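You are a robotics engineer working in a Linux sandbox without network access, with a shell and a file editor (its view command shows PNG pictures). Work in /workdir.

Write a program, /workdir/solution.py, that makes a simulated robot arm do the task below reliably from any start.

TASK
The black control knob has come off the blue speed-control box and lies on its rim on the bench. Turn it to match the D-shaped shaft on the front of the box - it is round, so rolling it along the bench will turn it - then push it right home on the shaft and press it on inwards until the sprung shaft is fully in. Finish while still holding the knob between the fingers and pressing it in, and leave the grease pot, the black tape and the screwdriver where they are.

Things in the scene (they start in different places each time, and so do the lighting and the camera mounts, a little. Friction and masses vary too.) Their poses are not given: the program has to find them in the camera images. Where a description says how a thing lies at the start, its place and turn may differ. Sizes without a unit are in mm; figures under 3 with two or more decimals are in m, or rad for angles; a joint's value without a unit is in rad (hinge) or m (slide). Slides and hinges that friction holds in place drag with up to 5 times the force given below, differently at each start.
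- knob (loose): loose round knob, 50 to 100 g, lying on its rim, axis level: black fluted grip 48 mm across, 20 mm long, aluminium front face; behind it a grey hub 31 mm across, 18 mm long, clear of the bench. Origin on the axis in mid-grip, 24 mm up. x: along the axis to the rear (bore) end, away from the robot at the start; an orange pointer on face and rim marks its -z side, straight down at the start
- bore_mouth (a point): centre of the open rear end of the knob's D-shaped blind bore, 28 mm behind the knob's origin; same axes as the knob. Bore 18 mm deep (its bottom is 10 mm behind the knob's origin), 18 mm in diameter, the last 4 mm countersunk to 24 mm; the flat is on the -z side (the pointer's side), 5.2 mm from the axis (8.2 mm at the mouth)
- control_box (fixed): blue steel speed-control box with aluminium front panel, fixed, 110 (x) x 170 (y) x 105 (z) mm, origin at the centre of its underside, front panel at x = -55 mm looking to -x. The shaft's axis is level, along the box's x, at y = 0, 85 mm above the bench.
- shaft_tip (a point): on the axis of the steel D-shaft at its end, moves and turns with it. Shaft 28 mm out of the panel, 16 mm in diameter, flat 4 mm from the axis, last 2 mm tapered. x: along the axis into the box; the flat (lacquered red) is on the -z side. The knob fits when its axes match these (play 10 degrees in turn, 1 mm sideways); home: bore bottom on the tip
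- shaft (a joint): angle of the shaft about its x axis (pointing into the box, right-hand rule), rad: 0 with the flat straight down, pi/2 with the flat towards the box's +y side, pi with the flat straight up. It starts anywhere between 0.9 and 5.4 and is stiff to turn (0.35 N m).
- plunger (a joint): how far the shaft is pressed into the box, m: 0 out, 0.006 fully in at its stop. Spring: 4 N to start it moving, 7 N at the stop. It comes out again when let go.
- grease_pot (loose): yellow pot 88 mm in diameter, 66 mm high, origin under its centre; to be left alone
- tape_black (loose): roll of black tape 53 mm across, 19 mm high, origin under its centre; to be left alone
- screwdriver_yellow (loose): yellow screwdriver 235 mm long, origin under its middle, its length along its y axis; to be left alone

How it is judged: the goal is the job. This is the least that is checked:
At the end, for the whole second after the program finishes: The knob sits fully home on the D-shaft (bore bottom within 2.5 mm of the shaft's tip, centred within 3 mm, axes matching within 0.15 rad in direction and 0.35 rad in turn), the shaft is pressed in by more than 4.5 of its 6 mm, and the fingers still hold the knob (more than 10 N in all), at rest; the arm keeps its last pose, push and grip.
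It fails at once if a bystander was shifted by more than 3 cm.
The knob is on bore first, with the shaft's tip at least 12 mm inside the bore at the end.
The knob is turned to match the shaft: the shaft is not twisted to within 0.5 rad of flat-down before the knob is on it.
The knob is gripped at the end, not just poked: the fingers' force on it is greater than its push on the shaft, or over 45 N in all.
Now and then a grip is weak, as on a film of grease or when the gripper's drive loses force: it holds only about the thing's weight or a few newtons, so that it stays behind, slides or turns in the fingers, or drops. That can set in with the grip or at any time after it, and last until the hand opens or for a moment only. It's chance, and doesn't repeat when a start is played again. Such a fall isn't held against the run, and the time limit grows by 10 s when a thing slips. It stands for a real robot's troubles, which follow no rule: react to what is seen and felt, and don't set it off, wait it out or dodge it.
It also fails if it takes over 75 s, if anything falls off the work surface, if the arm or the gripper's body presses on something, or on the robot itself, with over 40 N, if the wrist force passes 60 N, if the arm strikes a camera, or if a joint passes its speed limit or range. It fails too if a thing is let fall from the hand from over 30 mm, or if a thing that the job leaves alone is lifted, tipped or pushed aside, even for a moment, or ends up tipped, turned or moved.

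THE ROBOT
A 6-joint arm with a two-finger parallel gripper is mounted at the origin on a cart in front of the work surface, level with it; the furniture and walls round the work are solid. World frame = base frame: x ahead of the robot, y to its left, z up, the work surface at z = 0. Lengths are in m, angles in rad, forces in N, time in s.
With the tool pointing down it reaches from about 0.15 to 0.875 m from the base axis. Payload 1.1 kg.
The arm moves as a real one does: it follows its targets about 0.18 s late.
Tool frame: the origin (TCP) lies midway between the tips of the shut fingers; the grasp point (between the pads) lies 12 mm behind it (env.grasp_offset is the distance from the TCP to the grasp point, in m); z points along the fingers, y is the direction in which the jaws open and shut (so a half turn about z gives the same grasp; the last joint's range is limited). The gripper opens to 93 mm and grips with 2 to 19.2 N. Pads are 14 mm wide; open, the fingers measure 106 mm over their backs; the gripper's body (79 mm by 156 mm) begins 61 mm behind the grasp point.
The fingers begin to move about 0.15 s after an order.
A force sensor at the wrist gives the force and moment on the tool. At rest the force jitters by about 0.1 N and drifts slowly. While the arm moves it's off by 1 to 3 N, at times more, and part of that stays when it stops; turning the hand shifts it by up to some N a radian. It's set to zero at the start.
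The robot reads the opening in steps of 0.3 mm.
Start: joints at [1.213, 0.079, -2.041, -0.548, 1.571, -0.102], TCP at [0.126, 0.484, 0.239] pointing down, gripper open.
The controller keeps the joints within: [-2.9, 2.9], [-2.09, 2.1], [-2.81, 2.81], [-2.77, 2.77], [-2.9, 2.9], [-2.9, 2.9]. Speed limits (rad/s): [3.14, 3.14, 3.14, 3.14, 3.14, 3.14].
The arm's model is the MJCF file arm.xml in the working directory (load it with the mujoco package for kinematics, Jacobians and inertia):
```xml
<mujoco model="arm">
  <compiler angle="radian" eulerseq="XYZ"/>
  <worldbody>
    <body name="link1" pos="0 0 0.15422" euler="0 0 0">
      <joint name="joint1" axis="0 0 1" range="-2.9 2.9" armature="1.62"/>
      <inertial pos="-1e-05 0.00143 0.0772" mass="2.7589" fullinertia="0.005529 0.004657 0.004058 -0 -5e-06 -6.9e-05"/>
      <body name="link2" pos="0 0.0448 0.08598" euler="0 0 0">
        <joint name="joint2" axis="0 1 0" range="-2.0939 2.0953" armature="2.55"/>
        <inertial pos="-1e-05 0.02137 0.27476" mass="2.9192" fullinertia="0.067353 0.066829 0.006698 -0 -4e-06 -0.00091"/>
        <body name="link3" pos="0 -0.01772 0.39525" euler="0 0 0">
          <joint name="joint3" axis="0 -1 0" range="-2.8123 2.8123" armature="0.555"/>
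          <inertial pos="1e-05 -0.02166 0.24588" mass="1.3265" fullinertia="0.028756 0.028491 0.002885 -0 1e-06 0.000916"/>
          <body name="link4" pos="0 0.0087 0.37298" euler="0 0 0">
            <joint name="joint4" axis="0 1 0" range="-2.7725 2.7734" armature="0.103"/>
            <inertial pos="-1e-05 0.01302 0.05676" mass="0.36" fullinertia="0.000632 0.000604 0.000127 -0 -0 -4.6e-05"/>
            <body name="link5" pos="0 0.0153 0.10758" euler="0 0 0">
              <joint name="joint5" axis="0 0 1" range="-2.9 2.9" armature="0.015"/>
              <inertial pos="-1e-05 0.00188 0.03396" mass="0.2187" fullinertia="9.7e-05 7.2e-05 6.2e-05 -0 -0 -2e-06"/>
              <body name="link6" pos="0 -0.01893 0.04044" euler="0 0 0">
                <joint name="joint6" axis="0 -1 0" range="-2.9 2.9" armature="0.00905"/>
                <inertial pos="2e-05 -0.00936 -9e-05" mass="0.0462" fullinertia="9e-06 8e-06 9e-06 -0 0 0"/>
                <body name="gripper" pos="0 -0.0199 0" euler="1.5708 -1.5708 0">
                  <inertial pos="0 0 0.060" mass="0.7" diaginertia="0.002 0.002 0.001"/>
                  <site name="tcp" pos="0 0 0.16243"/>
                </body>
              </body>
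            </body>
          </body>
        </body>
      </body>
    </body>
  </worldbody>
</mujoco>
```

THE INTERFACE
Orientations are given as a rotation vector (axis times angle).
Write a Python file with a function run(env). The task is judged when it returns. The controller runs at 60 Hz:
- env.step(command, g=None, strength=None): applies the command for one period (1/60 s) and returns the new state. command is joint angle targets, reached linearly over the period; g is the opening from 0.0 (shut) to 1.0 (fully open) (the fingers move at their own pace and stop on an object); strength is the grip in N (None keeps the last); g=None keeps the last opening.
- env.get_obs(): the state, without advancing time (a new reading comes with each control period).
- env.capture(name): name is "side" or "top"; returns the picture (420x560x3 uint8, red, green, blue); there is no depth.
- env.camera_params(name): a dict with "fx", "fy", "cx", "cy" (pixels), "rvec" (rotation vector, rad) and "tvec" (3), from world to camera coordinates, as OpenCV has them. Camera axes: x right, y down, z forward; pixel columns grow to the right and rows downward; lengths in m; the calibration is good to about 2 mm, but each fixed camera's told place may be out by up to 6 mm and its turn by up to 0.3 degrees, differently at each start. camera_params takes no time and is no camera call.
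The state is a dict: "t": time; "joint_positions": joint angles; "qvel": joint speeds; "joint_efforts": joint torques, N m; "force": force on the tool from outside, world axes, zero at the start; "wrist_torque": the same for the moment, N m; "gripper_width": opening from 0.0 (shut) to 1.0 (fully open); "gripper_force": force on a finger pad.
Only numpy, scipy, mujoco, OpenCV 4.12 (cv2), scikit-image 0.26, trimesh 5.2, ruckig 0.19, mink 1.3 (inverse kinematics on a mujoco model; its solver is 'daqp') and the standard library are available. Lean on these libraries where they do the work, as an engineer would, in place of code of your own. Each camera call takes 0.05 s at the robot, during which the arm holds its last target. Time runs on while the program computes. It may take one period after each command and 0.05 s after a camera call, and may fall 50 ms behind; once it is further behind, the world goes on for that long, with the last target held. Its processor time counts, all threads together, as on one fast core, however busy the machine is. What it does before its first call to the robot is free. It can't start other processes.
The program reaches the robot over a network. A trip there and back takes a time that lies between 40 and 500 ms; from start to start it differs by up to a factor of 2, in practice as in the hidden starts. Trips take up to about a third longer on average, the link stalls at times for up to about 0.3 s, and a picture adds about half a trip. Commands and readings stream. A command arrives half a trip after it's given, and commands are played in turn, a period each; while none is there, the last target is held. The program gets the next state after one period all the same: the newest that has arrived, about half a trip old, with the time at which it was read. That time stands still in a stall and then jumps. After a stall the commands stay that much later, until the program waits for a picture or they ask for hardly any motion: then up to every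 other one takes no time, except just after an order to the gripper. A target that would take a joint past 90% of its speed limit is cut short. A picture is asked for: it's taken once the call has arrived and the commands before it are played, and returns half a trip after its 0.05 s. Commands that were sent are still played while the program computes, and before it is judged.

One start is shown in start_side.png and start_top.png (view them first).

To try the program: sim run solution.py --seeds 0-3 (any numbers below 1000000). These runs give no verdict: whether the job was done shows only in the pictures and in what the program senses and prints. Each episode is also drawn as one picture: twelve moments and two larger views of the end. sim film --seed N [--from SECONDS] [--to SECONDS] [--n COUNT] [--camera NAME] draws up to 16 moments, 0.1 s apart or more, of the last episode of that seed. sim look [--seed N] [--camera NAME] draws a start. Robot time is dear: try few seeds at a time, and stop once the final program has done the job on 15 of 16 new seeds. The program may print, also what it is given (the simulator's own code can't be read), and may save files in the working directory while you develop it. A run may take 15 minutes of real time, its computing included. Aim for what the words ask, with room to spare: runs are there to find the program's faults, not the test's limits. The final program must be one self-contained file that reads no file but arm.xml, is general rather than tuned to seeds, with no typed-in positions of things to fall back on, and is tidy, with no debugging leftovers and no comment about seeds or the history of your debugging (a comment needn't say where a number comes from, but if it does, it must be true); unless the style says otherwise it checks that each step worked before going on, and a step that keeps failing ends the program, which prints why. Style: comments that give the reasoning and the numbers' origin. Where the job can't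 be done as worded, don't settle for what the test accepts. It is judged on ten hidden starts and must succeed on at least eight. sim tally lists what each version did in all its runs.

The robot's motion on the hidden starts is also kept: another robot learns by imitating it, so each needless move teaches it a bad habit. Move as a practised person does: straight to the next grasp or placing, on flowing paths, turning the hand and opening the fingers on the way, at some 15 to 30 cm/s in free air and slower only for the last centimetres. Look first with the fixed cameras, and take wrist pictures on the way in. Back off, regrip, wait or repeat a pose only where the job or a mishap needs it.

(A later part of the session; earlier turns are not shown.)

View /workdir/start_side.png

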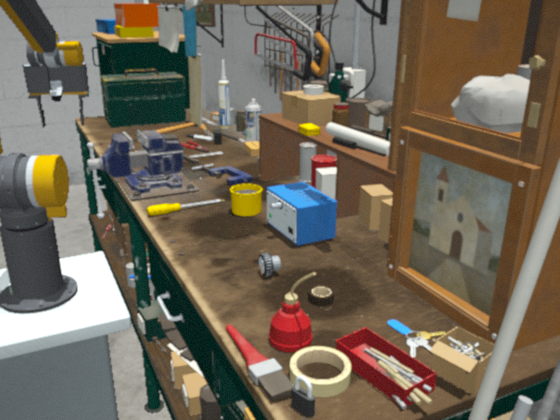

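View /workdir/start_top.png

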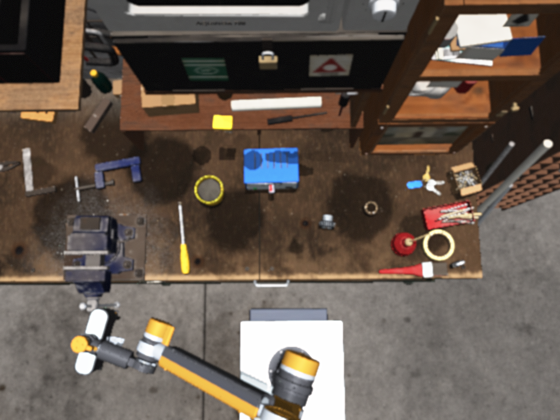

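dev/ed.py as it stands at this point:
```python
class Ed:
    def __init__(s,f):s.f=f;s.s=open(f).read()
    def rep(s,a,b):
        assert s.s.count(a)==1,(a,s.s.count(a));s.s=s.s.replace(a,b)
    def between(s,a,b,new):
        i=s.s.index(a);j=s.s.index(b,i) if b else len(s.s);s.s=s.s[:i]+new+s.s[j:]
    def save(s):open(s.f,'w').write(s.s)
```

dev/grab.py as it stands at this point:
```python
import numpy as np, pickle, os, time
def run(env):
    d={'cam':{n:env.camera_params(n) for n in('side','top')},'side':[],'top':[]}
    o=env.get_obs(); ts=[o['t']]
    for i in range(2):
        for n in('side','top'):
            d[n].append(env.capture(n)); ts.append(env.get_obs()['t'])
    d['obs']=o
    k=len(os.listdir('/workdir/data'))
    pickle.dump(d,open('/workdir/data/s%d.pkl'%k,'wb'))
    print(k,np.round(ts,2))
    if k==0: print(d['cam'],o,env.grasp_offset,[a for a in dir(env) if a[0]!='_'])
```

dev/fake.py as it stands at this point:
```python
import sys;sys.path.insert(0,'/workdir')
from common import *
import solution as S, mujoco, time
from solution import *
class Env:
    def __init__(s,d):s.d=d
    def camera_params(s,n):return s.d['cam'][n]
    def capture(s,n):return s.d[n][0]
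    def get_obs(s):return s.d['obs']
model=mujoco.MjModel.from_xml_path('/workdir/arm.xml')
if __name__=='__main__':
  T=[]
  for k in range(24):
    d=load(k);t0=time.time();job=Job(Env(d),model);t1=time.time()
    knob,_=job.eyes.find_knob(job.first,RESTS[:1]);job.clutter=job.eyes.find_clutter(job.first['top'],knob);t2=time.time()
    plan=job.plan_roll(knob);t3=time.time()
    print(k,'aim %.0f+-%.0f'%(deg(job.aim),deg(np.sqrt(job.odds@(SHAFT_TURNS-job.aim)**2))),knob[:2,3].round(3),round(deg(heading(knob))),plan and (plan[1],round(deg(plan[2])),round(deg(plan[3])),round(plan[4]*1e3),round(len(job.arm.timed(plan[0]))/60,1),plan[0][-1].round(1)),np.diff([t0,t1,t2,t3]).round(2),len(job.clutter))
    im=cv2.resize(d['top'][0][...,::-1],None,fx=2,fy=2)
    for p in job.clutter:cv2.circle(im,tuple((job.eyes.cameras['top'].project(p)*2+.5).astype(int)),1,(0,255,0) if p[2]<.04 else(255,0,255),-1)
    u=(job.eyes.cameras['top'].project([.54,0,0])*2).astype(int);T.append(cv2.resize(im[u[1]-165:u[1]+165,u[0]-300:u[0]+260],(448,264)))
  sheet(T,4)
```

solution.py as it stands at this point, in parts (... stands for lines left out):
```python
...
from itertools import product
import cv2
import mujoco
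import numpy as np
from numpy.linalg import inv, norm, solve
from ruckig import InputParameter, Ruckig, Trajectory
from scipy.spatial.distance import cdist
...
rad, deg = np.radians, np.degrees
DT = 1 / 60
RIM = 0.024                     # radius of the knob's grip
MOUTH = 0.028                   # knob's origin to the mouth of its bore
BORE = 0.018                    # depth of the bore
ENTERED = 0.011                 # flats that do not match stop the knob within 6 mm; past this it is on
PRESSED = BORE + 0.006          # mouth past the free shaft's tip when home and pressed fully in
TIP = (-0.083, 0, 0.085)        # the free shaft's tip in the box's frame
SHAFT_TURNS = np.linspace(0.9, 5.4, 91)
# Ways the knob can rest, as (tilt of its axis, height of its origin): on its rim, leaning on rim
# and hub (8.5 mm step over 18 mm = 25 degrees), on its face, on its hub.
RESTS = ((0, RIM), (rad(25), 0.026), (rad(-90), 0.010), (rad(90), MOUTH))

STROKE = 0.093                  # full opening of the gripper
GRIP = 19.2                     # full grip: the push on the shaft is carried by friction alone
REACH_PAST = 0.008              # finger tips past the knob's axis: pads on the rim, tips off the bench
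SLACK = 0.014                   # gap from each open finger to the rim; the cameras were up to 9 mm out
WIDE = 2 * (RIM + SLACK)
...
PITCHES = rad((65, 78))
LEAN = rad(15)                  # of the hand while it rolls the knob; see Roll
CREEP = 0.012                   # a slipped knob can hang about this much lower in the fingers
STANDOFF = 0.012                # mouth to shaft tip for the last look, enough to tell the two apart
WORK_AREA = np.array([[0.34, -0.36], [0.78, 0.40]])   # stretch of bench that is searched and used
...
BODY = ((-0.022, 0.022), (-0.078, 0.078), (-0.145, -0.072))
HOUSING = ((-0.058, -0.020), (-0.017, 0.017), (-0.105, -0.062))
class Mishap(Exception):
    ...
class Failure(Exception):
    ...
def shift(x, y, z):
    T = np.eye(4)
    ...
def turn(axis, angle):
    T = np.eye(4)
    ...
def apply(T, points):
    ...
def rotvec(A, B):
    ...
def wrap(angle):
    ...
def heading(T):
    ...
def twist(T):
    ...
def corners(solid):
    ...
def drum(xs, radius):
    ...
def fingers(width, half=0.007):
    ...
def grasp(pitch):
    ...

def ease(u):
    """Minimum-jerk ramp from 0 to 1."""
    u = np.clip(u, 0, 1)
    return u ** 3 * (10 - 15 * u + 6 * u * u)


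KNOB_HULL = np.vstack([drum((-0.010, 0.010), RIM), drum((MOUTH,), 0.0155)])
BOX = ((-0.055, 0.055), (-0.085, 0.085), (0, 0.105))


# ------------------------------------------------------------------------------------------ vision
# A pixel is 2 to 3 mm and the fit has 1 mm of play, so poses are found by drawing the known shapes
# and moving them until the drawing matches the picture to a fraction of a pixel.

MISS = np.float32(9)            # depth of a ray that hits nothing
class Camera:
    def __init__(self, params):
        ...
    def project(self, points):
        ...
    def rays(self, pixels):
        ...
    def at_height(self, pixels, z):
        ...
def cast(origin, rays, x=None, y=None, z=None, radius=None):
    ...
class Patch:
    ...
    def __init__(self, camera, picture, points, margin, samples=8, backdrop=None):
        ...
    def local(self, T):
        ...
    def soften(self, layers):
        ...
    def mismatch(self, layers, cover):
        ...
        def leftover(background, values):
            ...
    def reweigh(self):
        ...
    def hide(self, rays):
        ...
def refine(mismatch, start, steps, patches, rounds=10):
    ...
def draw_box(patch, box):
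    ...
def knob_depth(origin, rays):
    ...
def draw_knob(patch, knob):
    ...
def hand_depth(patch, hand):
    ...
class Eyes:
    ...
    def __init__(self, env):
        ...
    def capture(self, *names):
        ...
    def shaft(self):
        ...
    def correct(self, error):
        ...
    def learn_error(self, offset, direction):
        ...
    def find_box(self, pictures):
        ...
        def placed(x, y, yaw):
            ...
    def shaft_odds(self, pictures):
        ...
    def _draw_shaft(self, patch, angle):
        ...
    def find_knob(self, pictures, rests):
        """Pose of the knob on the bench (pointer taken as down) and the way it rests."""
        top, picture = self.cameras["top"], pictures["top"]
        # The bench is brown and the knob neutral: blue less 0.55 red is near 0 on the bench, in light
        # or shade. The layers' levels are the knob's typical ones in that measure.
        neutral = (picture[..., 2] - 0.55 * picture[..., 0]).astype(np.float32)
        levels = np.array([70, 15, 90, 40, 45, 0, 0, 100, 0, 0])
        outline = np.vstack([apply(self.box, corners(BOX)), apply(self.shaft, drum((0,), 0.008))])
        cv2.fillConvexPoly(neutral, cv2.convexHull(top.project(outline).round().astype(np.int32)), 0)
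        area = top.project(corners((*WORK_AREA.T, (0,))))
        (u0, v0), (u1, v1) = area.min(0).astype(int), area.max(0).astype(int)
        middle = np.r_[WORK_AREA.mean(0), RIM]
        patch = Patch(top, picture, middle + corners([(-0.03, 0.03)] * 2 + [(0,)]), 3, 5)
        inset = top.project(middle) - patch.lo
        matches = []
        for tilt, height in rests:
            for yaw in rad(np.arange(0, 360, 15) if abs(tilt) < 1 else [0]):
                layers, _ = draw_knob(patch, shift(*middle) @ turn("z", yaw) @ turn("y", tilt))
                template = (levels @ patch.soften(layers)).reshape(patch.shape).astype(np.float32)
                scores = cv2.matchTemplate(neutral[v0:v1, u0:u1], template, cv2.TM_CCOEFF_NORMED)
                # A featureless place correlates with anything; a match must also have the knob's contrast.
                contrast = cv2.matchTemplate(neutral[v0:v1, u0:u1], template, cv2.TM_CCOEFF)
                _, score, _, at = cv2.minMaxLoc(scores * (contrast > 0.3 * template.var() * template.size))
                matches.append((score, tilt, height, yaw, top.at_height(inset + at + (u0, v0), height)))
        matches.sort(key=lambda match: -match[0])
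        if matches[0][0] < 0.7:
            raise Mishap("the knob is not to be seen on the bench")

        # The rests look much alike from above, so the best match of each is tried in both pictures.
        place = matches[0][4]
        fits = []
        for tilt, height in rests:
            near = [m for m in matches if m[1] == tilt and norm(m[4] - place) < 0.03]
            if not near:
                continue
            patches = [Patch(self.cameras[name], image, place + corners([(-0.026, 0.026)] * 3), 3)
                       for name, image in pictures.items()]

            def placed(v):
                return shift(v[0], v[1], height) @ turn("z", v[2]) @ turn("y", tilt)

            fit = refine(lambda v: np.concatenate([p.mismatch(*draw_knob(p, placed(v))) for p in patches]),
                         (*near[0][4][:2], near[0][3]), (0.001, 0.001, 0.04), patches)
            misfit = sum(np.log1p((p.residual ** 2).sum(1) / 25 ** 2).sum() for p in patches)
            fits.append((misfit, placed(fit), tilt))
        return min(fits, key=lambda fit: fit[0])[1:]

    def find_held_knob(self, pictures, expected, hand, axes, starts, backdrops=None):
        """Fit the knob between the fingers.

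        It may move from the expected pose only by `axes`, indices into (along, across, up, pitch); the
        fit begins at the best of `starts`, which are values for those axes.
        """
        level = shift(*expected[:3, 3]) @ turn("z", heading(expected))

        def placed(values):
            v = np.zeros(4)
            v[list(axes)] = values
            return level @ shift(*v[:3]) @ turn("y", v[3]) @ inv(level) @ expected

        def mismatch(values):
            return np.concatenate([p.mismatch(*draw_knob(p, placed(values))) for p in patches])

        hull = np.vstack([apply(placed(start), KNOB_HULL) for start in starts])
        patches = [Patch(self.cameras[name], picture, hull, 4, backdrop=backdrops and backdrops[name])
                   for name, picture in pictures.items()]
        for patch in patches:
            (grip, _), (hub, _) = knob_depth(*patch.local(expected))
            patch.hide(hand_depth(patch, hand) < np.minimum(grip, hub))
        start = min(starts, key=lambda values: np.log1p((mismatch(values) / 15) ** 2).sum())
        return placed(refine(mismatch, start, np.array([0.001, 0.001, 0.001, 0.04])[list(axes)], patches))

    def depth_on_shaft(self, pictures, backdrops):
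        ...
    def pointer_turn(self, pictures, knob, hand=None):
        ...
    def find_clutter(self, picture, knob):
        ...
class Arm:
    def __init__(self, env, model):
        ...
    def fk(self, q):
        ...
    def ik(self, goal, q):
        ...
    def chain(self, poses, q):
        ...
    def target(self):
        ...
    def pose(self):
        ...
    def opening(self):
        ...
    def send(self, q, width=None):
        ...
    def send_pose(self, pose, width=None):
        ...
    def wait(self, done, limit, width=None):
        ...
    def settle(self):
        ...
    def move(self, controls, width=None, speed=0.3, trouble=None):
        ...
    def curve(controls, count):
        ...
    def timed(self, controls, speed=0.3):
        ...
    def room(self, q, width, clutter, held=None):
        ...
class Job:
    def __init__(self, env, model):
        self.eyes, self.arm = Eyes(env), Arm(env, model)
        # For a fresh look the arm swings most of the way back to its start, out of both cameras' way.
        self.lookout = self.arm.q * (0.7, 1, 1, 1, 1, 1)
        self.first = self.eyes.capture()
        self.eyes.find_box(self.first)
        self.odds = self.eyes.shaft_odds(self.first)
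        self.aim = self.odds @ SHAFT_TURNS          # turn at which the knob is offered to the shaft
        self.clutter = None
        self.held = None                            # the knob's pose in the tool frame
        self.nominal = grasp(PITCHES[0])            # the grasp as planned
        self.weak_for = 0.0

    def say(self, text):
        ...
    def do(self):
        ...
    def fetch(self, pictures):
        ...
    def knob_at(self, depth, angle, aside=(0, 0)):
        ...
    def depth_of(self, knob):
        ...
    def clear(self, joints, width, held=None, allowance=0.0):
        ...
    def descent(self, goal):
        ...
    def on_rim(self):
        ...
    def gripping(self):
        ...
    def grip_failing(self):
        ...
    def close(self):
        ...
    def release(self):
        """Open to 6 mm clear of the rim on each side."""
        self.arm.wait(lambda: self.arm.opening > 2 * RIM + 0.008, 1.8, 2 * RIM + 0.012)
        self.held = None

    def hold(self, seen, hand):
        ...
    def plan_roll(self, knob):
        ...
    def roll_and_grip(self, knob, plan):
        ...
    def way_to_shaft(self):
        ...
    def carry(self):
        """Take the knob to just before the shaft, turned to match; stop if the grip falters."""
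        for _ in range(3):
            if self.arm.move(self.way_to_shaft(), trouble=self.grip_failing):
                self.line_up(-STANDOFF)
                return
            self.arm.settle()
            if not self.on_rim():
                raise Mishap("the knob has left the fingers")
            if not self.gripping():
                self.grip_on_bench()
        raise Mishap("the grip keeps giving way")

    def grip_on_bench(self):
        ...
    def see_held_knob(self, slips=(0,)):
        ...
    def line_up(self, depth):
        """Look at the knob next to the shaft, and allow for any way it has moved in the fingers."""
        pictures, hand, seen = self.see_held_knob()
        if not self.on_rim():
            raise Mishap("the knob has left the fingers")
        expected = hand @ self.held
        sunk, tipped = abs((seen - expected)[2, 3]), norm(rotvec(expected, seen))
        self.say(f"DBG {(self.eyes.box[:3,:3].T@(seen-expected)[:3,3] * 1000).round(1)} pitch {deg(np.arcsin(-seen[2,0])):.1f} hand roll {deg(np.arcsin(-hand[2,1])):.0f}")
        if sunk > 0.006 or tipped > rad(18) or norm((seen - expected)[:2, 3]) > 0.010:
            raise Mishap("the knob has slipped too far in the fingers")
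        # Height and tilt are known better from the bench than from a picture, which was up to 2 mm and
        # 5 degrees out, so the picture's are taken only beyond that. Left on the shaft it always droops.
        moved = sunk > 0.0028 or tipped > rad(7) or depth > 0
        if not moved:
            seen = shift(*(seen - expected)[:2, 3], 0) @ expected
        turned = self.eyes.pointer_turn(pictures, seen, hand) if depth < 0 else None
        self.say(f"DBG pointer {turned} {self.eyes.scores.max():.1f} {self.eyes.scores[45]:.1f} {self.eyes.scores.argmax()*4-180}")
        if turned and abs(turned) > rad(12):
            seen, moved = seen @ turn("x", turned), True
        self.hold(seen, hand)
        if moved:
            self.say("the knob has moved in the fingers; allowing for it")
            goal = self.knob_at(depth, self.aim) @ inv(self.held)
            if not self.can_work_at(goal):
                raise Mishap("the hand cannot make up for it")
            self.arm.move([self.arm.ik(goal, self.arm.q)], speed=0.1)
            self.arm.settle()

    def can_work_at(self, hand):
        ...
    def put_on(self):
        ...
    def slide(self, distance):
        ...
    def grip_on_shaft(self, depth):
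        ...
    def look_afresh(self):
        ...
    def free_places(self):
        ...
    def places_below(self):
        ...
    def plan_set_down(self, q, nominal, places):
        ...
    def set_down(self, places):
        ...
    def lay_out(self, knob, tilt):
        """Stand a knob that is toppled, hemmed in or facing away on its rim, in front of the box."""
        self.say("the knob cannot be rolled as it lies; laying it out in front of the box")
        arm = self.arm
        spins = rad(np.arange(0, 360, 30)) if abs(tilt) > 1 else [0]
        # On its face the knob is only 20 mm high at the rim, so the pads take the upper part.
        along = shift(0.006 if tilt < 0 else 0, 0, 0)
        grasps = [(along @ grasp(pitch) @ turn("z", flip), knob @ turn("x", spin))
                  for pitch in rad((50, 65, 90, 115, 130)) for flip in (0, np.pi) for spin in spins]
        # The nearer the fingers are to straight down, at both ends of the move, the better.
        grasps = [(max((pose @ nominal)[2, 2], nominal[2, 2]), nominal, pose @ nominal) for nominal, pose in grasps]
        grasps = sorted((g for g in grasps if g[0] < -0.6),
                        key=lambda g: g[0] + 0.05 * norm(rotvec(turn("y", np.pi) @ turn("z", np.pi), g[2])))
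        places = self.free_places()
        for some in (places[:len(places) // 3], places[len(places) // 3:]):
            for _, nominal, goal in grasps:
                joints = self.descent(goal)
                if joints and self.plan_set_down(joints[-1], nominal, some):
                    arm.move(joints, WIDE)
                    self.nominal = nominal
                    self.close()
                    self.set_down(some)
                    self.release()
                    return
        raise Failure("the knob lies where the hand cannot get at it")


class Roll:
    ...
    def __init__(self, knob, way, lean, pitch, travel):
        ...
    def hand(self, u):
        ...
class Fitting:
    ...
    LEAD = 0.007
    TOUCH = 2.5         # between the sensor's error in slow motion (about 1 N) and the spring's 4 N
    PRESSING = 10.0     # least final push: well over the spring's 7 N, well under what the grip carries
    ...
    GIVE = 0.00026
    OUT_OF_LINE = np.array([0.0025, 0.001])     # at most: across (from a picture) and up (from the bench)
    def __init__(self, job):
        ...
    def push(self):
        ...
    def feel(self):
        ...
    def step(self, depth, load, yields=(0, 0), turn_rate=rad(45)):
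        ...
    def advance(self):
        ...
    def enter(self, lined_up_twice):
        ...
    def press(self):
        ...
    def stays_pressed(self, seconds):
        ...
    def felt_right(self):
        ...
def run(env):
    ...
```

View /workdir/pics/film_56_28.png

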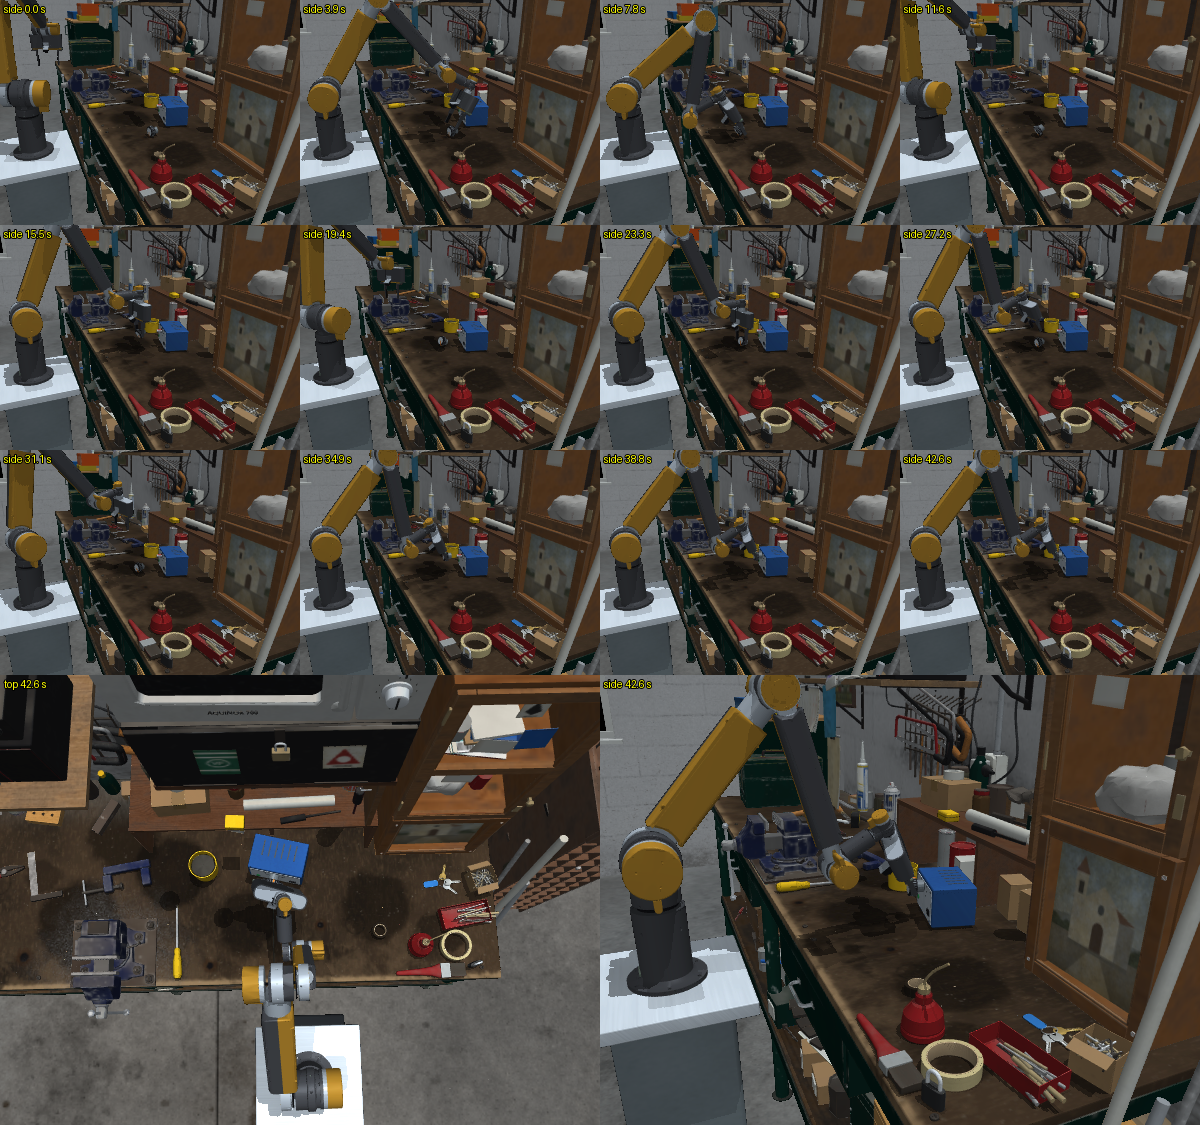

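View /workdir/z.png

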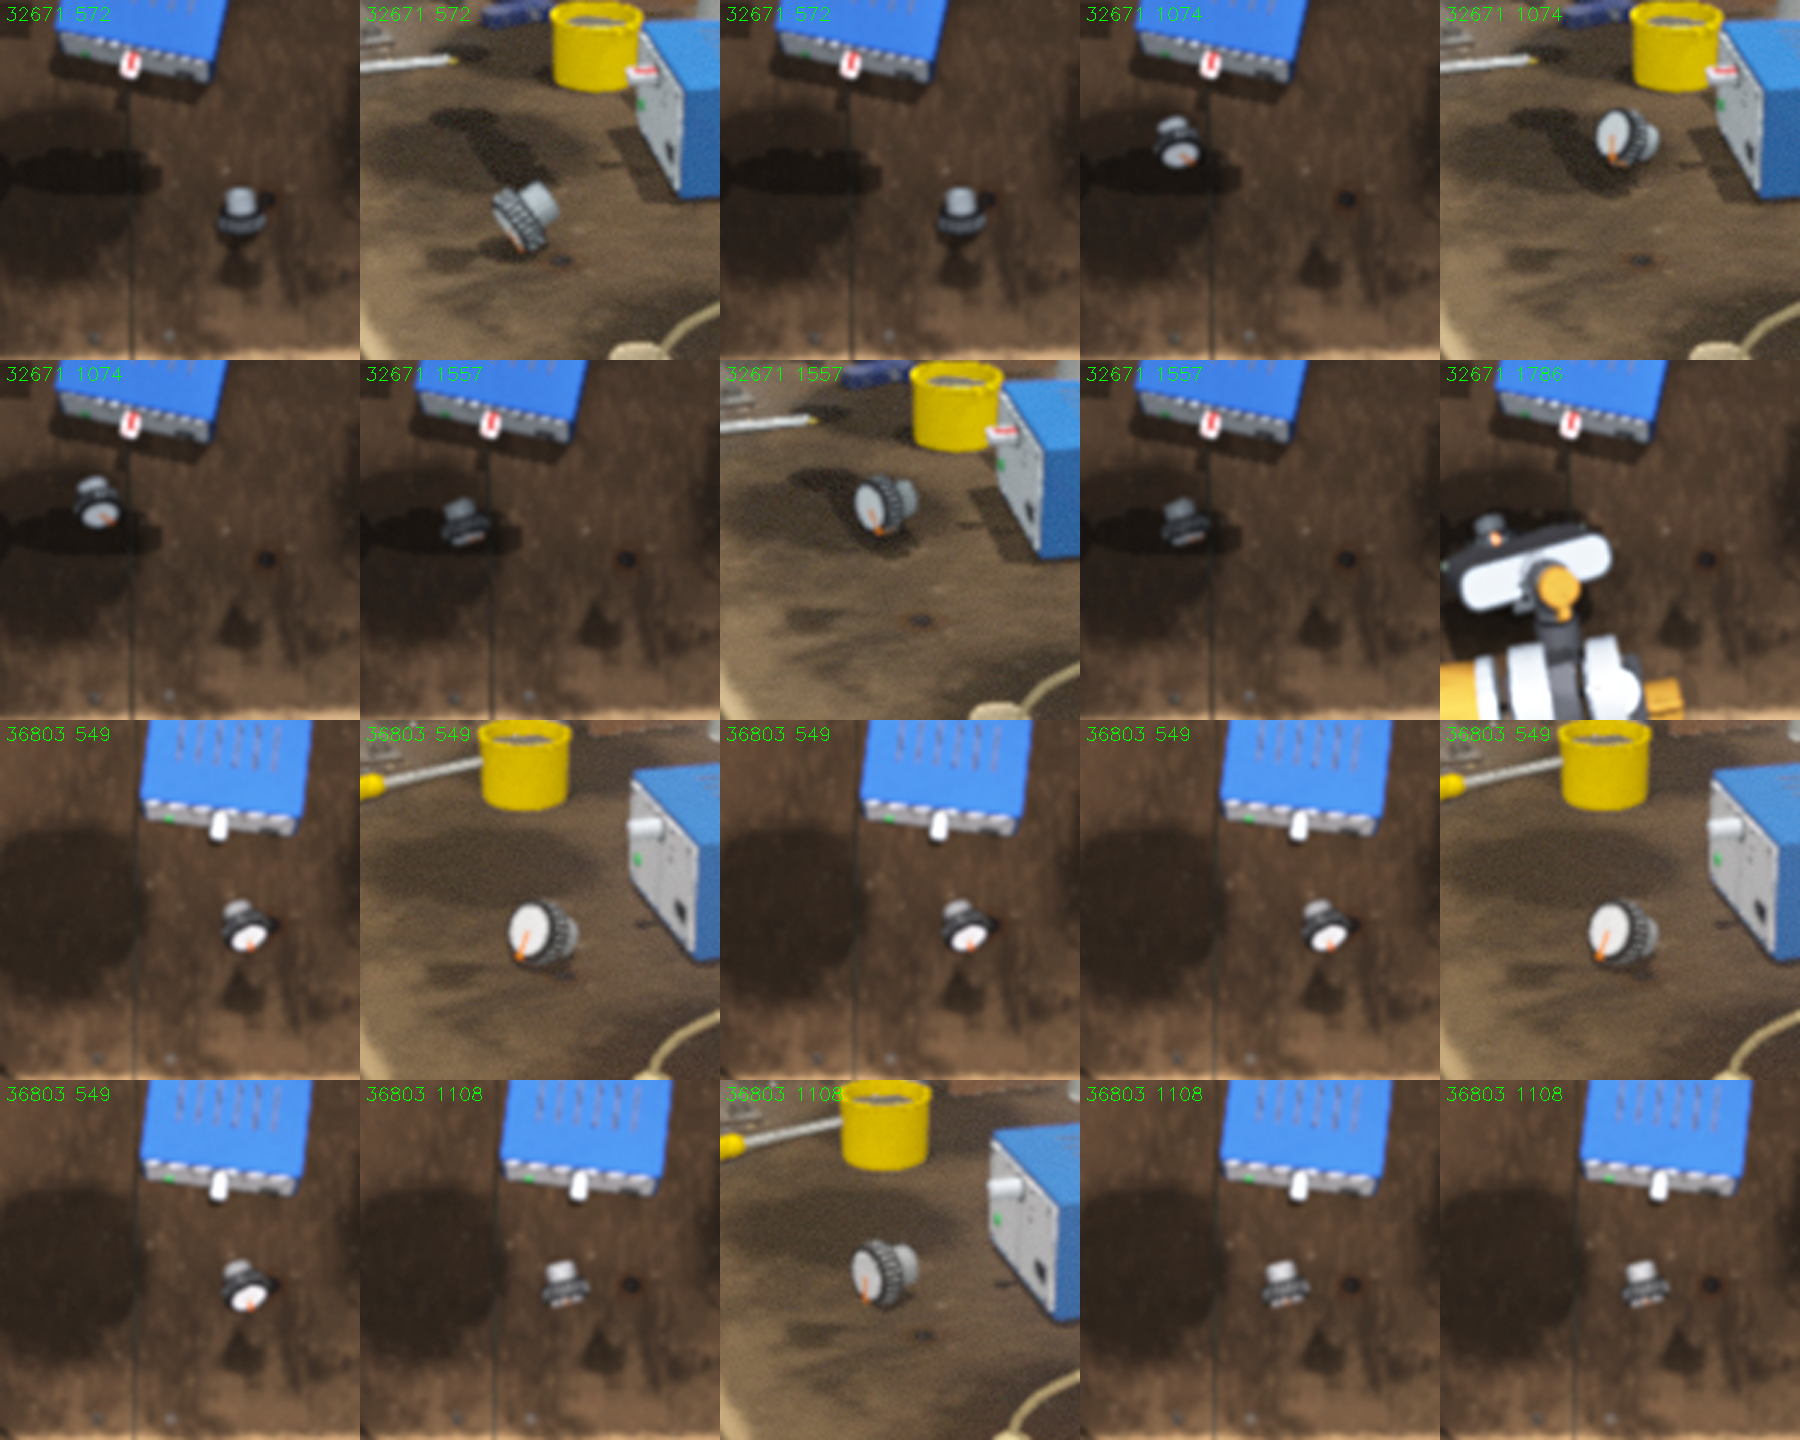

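```bash
cd /workdir; python - <<'E'
import sys;sys.path.insert(0,'dev')
from ed import Ed
e=Ed('solution.py')
e.between("# Ways the knob can rest","STROKE =",'''# Tilts of its axis at which a dropped knob can rest: on its rim, leaning on rim and hub (an 8.5 mm step
# over 18 mm), perched on its front edge (seen in practice), on its face, on its hub.
RESTS = rad((0, 25, -30, -90, 90))

''')
e.rep("BOX = ((-0.055",'''def lying(x, y, yaw, tilt):
    """Pose of a knob that touches the bench."""
    T = turn("z", yaw) @ turn("y", tilt)
    return shift(x, y, -apply(T, KNOB_HULL)[:, 2].min()) @ T


BOX = ((-0.055''')
e.s=e.s.replace("""KNOB_HULL = np.vstack([drum((-0.010, 0.010), RIM), drum((MOUTH,), 0.0155)])
def lying""","def lying").replace("BOX = ((-0.055, 0.055)","KNOB_HULL = np.vstack([drum((-0.010, 0.010), RIM), drum((MOUTH,), 0.0155)])\nBOX = ((-0.055, 0.055)")
e.rep("(pointer taken as down) and the way it rests.","(pointer taken as down) and its tilt, 0 if it stands on its rim.")
e.rep("        for tilt, height in rests:\n            for yaw","        for tilt in rests:\n            height = lying(0, 0, 0, tilt)[2, 3]\n            for yaw")
e.rep("contrast > 0.3 *","contrast > 0.2 *")
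e.rep("matches.append((score, tilt, height, yaw, top","matches.append((score, tilt, yaw, top")
e.between("        place = matches[0][4]","    def find_held_knob",'''        place = matches[0][3]

        def fitted(start):
            """Misfit and (x, y, yaw, tilt); the tilt is 0 unless `start` has one."""
            patches = [Patch(self.cameras[name], image, place + corners([(-0.026, 0.026)] * 3), 3)
                       for name, image in pictures.items()]
            fit = refine(lambda v: np.concatenate([p.mismatch(*draw_knob(p, lying(*(*v, 0)[:4]))) for p in patches]),
                         start, (0.001, 0.001, 0.04, 0.04)[:len(start)], patches)
            return sum(np.log1p((p.residual ** 2).sum(1) / 25 ** 2).sum() for p in patches), (*fit, 0)[:4]

        best = [next((m for m in matches if m[1] == tilt and norm(m[3] - place) < 0.03), None) for tilt in rests]
        starts = [(*at[:2], yaw, tilt) if tilt else (*at[:2], yaw) for _, tilt, yaw, at in filter(None, best)]
        x, y, yaw, tilt = min(map(fitted, starts))[1]
        tilt = min(rests, key=lambda rest: abs(rest - tilt)) if not -rad(70) < tilt < -rad(12) else tilt
        return lying(x, y, yaw, tilt), tilt

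''')
e.rep("        tilt = min(rests, key=lambda rest: abs(rest - tilt)) if not -rad(70) < tilt < -rad(12) else tilt\n",
"        if not -rad(70) < tilt < -rad(12):      # only the perch has no set angle\n            tilt = min(rests, key=lambda rest: abs(rest - tilt))\n")
e.rep("spins = rad(np.arange(0, 360, 30)) if abs(tilt) > 1 else [0]","spins = rad(np.arange(0, 360, 30)) if abs(tilt) > 1.5 else [0]")
e.rep("shift(0.006 if tilt < 0 else 0, 0, 0)","shift(0.006 if tilt < -1 else 0, 0, 0)")
e.rep("        self.held = None\n        top = self","            arm.settle()\n        self.held = None\n        top = self")
e.save()
E
cat > dev/grab.py <<'E'
import numpy as np, pickle
def run(env):
    d={'cam':{n:env.camera_params(n) for n in('side','top')},'obs':env.get_obs()}
    for n in('side','top'): d[n]=[env.capture(n)]
    k='%.0f'%(abs(d['cam']['top']['tvec'][0])*1e6)
    pickle.dump(d,open('/workdir/data/sb%s.pkl'%k,'wb'));print('key',k)
E
sim run dev/grab.py --seeds 100-147 | grep -A3 ^seed | grep "^seed\|key" | paste - - | awk '{print $NF,$2}' | tr -d : > dev/keys.txt
cat > dev/t10.py <<'E'
from fake import *
import glob
keys=dict(l.split() for l in open('dev/keys.txt'));T=[]
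for k,seed in keys.items():
    d=load('b'+k);job=Job(Env(d),model)
    knob,tilt=job.eyes.find_knob(job.first,RESTS);job.clutter=job.eyes.find_clutter(job.first['top'],knob);plan=job.plan_roll(knob);way=None
    if plan:
        r=plan[1];job.arm.q=job.arm.chain([r.hand(.5),r.hand(1)],plan[0][-1])[-1];H=job.arm.target;K=H@inv(grasp(r.pitch))
        job.held=inv(H)@shift(*K[:3,3])@turn('z',heading(knob))@turn('x',r.way*r.travel/RIM)
        try:way=job.way_to_shaft();way=(round(deg(np.arcsin(-job.arm.fk(way[-1])[2,1]))),round(norm((job.arm.fk(way[-1])-job.arm.fk(way[-2]))[:3,3])*1e3))
        except Mishap:way='NO WAY'
    print(seed,round(deg(job.aim)),tilt,knob[:2,3].round(2),round(deg(heading(knob))),plan and (r.way,round(deg(r.lean)),round(deg(r.pitch)),round(r.travel*1e3)),way)
    # would the planner cope with a hand roll left over, and with any shaft angle?
    job.arm.q=np.array(d['obs']['joint_positions']);bad=[]
    for a in rad((55,100,150,180,210,260,305)):
        job.aim=a
        if not job.plan_roll(knob):bad.append(round(deg(a)))
    if bad:print('   no roll plan for',bad)
    im=cv2.resize(d['top'][0][...,::-1],None,fx=2,fy=2);c=job.eyes.cameras['top']
    for p in job.clutter[222:]:cv2.circle(im,tuple((c.project(p)*2+.5).astype(int)),1,(0,255,0) if p[2]<.04 else(255,0,255),-1)
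    for p in apply(knob,KNOB_HULL):cv2.circle(im,tuple((c.project(p)*2+.5).astype(int)),1,(0,255,255),-1)
    u=(c.project([.54,0,0])*2).astype(int);t=cv2.resize(im[u[1]-135:u[1]+155,u[0]-270:u[0]+260],(318,174),interpolation=cv2.INTER_AREA);cv2.putText(t,seed,(3,15),0,.5,(255,255,255));T.append(t)
sheet(T,6)
E
export OMP_NUM_THREADS=1 OPENBLAS_NUM_THREADS=1; python dev/t10.py; sim film --seed 30 --from 4.6 --to 5.33 --n 4 --camera side
```

View /workdir/z.png

View /workdir/pics/film_58_30.png

```text
100 232 0.0 [0.54 0.06] 15 (-1, 15, 65, 47) (0, 15)
101 302 0.0 [0.52 0.15] -3 (-1, 15, 65, 18) (0, 15)
102 307 0.0 [ 0.48 -0.09] -26 (-1, 15, 65, 16) (0, 15)
103 230 -1.5707963267948966 [ 0.38 -0.21] 29 None None
   no roll plan for [55, 100, 150, 180, 210, 260, 305]
104 214 0.0 [ 0.44 -0.  ] -16 (-1, 15, 65, 55) (0, 15)
105 212 0.0 [ 0.5  -0.04] 6 (-1, 15, 65, 56) (0, 15)
106 136 0.0 [ 0.47 -0.06] 8 (1, 15, 65, 51) (0, 15)
107 72 0.0 [ 0.44 -0.2 ] -12 (1, 15, 65, 24) (0, 15)
108 169 0.0 [ 0.5  -0.09] 39 (1, 15, 65, 64) (0, 15)
109 193 0.0 [ 0.5  -0.02] 1 (-1, 15, 65, 64) (0, 15)
110 68 0.0 [0.46 0.11] 23 (1, 15, 65, 22) (0, 15)
111 105 0.0 [ 0.43 -0.11] 29 (1, 15, 65, 38) (0, 15)
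112 131 0.0 [0.43 0.02] 2 (1, 15, 65, 49) (0, 15)
113 62 0.0 [0.45 0.17] -10 (1, 15, 65, 20) (0, 15)
114 287 0.0 [0.42 0.08] 7 (-1, 15, 65, 24) (0, 15)
115 97 0.0 [ 0.44 -0.19] -3 (1, 15, 65, 34) (0, 15)
116 130 0.0 [ 0.44 -0.02] 21 (1, 15, 65, 48) (0, 15)
117 79 0.0 [ 0.43 -0.16] -5 (1, 15, 65, 27) (0, 15)
118 165 0.0 [ 0.5  -0.15] 30 (1, 15, 65, 63) (0, 15)
119 195 0.0 [ 0.52 -0.07] -14 (-1, 15, 65, 63) (0, 15)
120 306 0.0 [0.54 0.03] 4 (-1, 15, 65, 16) (0, 15)
121 95 0.0 [0.49 0.1 ] 9 (1, 15, 65, 34) (0, 15)
122 289 0.0 [ 0.47 -0.04] -25 (-1, 15, 65, 23) (0, 15)
123 269 0.0 [0.55 0.12] 15 (-1, 15, 65, 32) (0, 15)
124 164 0.0 [0.48 0.24] 1 (1, 15, 65, 62) (0, 15)
125 135 0.0 [0.43 0.15] 29 (1, 15, 65, 50) (0, 15)
126 191 0.0 [ 0.43 -0.12] 33 (-1, 15, 65, 64) (0, 15)
127 113 0.0 [0.56 0.07] 32 None None
   no roll plan for [55, 100, 150, 180, 210, 260, 305]
128 183 0.0 [0.53 0.09] -1 (-1, 15, 65, 68) (0, 15)
129 296 0.0 [ 0.45 -0.  ] -19 (-1, 15, 65, 21) (0, 15)
130 242 0.0 [ 0.49 -0.04] -20 (-1, 15, 65, 43) (0, 15)
131 218 0.0 [0.51 0.09] 12 (-1, 15, 65, 53) (0, 15)
132 300 0.0 [0.44 0.03] 8 (-1, 15, 65, 19) (0, 15)
133 200 0.0 [ 0.52 -0.15] 25 (-1, 15, 65, 61) (0, 15)
134 84 0.0 [0.42 0.17] 23 (1, 15, 65, 29) (0, 15)
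135 279 0.0 [0.49 0.03] 24 (-1, 15, 65, 28) (0, 15)
136 77 0.0 [0.47 0.07] 2 (1, 15, 65, 26) (0, 15)
137 66 0.0 [0.43 0.11] 20 (1, 15, 65, 22) (0, 15)
138 69 0.0 [0.47 0.09] -4 (1, 15, 65, 23) (0, 15)
139 275 0.0 [ 0.58 -0.21] -5 (-1, 15, 65, 29) (0, 80)
140 78 0.0 [ 0.51 -0.03] -26 (1, 15, 65, 26) (0, 15)
141 190 0.0 [ 0.5  -0.07] 4 (-1, 15, 65, 65) (0, 15)
142 134 0.0 [0.57 0.19] 6 None None
   no roll plan for [55, 100, 150, 180, 210, 260, 305]
143 165 0.0 [0.47 0.21] -2 (1, 15, 65, 63) (0, 15)
144 185 0.0 [ 0.48 -0.12] 25 (-1, 15, 65, 67) (0, 15)
145 114 0.0 [0.54 0.13] 40 (1, 15, 65, 42) (0, 15)
146 69 0.0 [ 0.5  -0.13] -13 (1, 15, 65, 23) (0, 15)
147 143 0.0 [ 0.46 -0.08] 19 (1, 15, 65, 53) (0, 15)
picture: /workdir/pics/part_1_30.png
```

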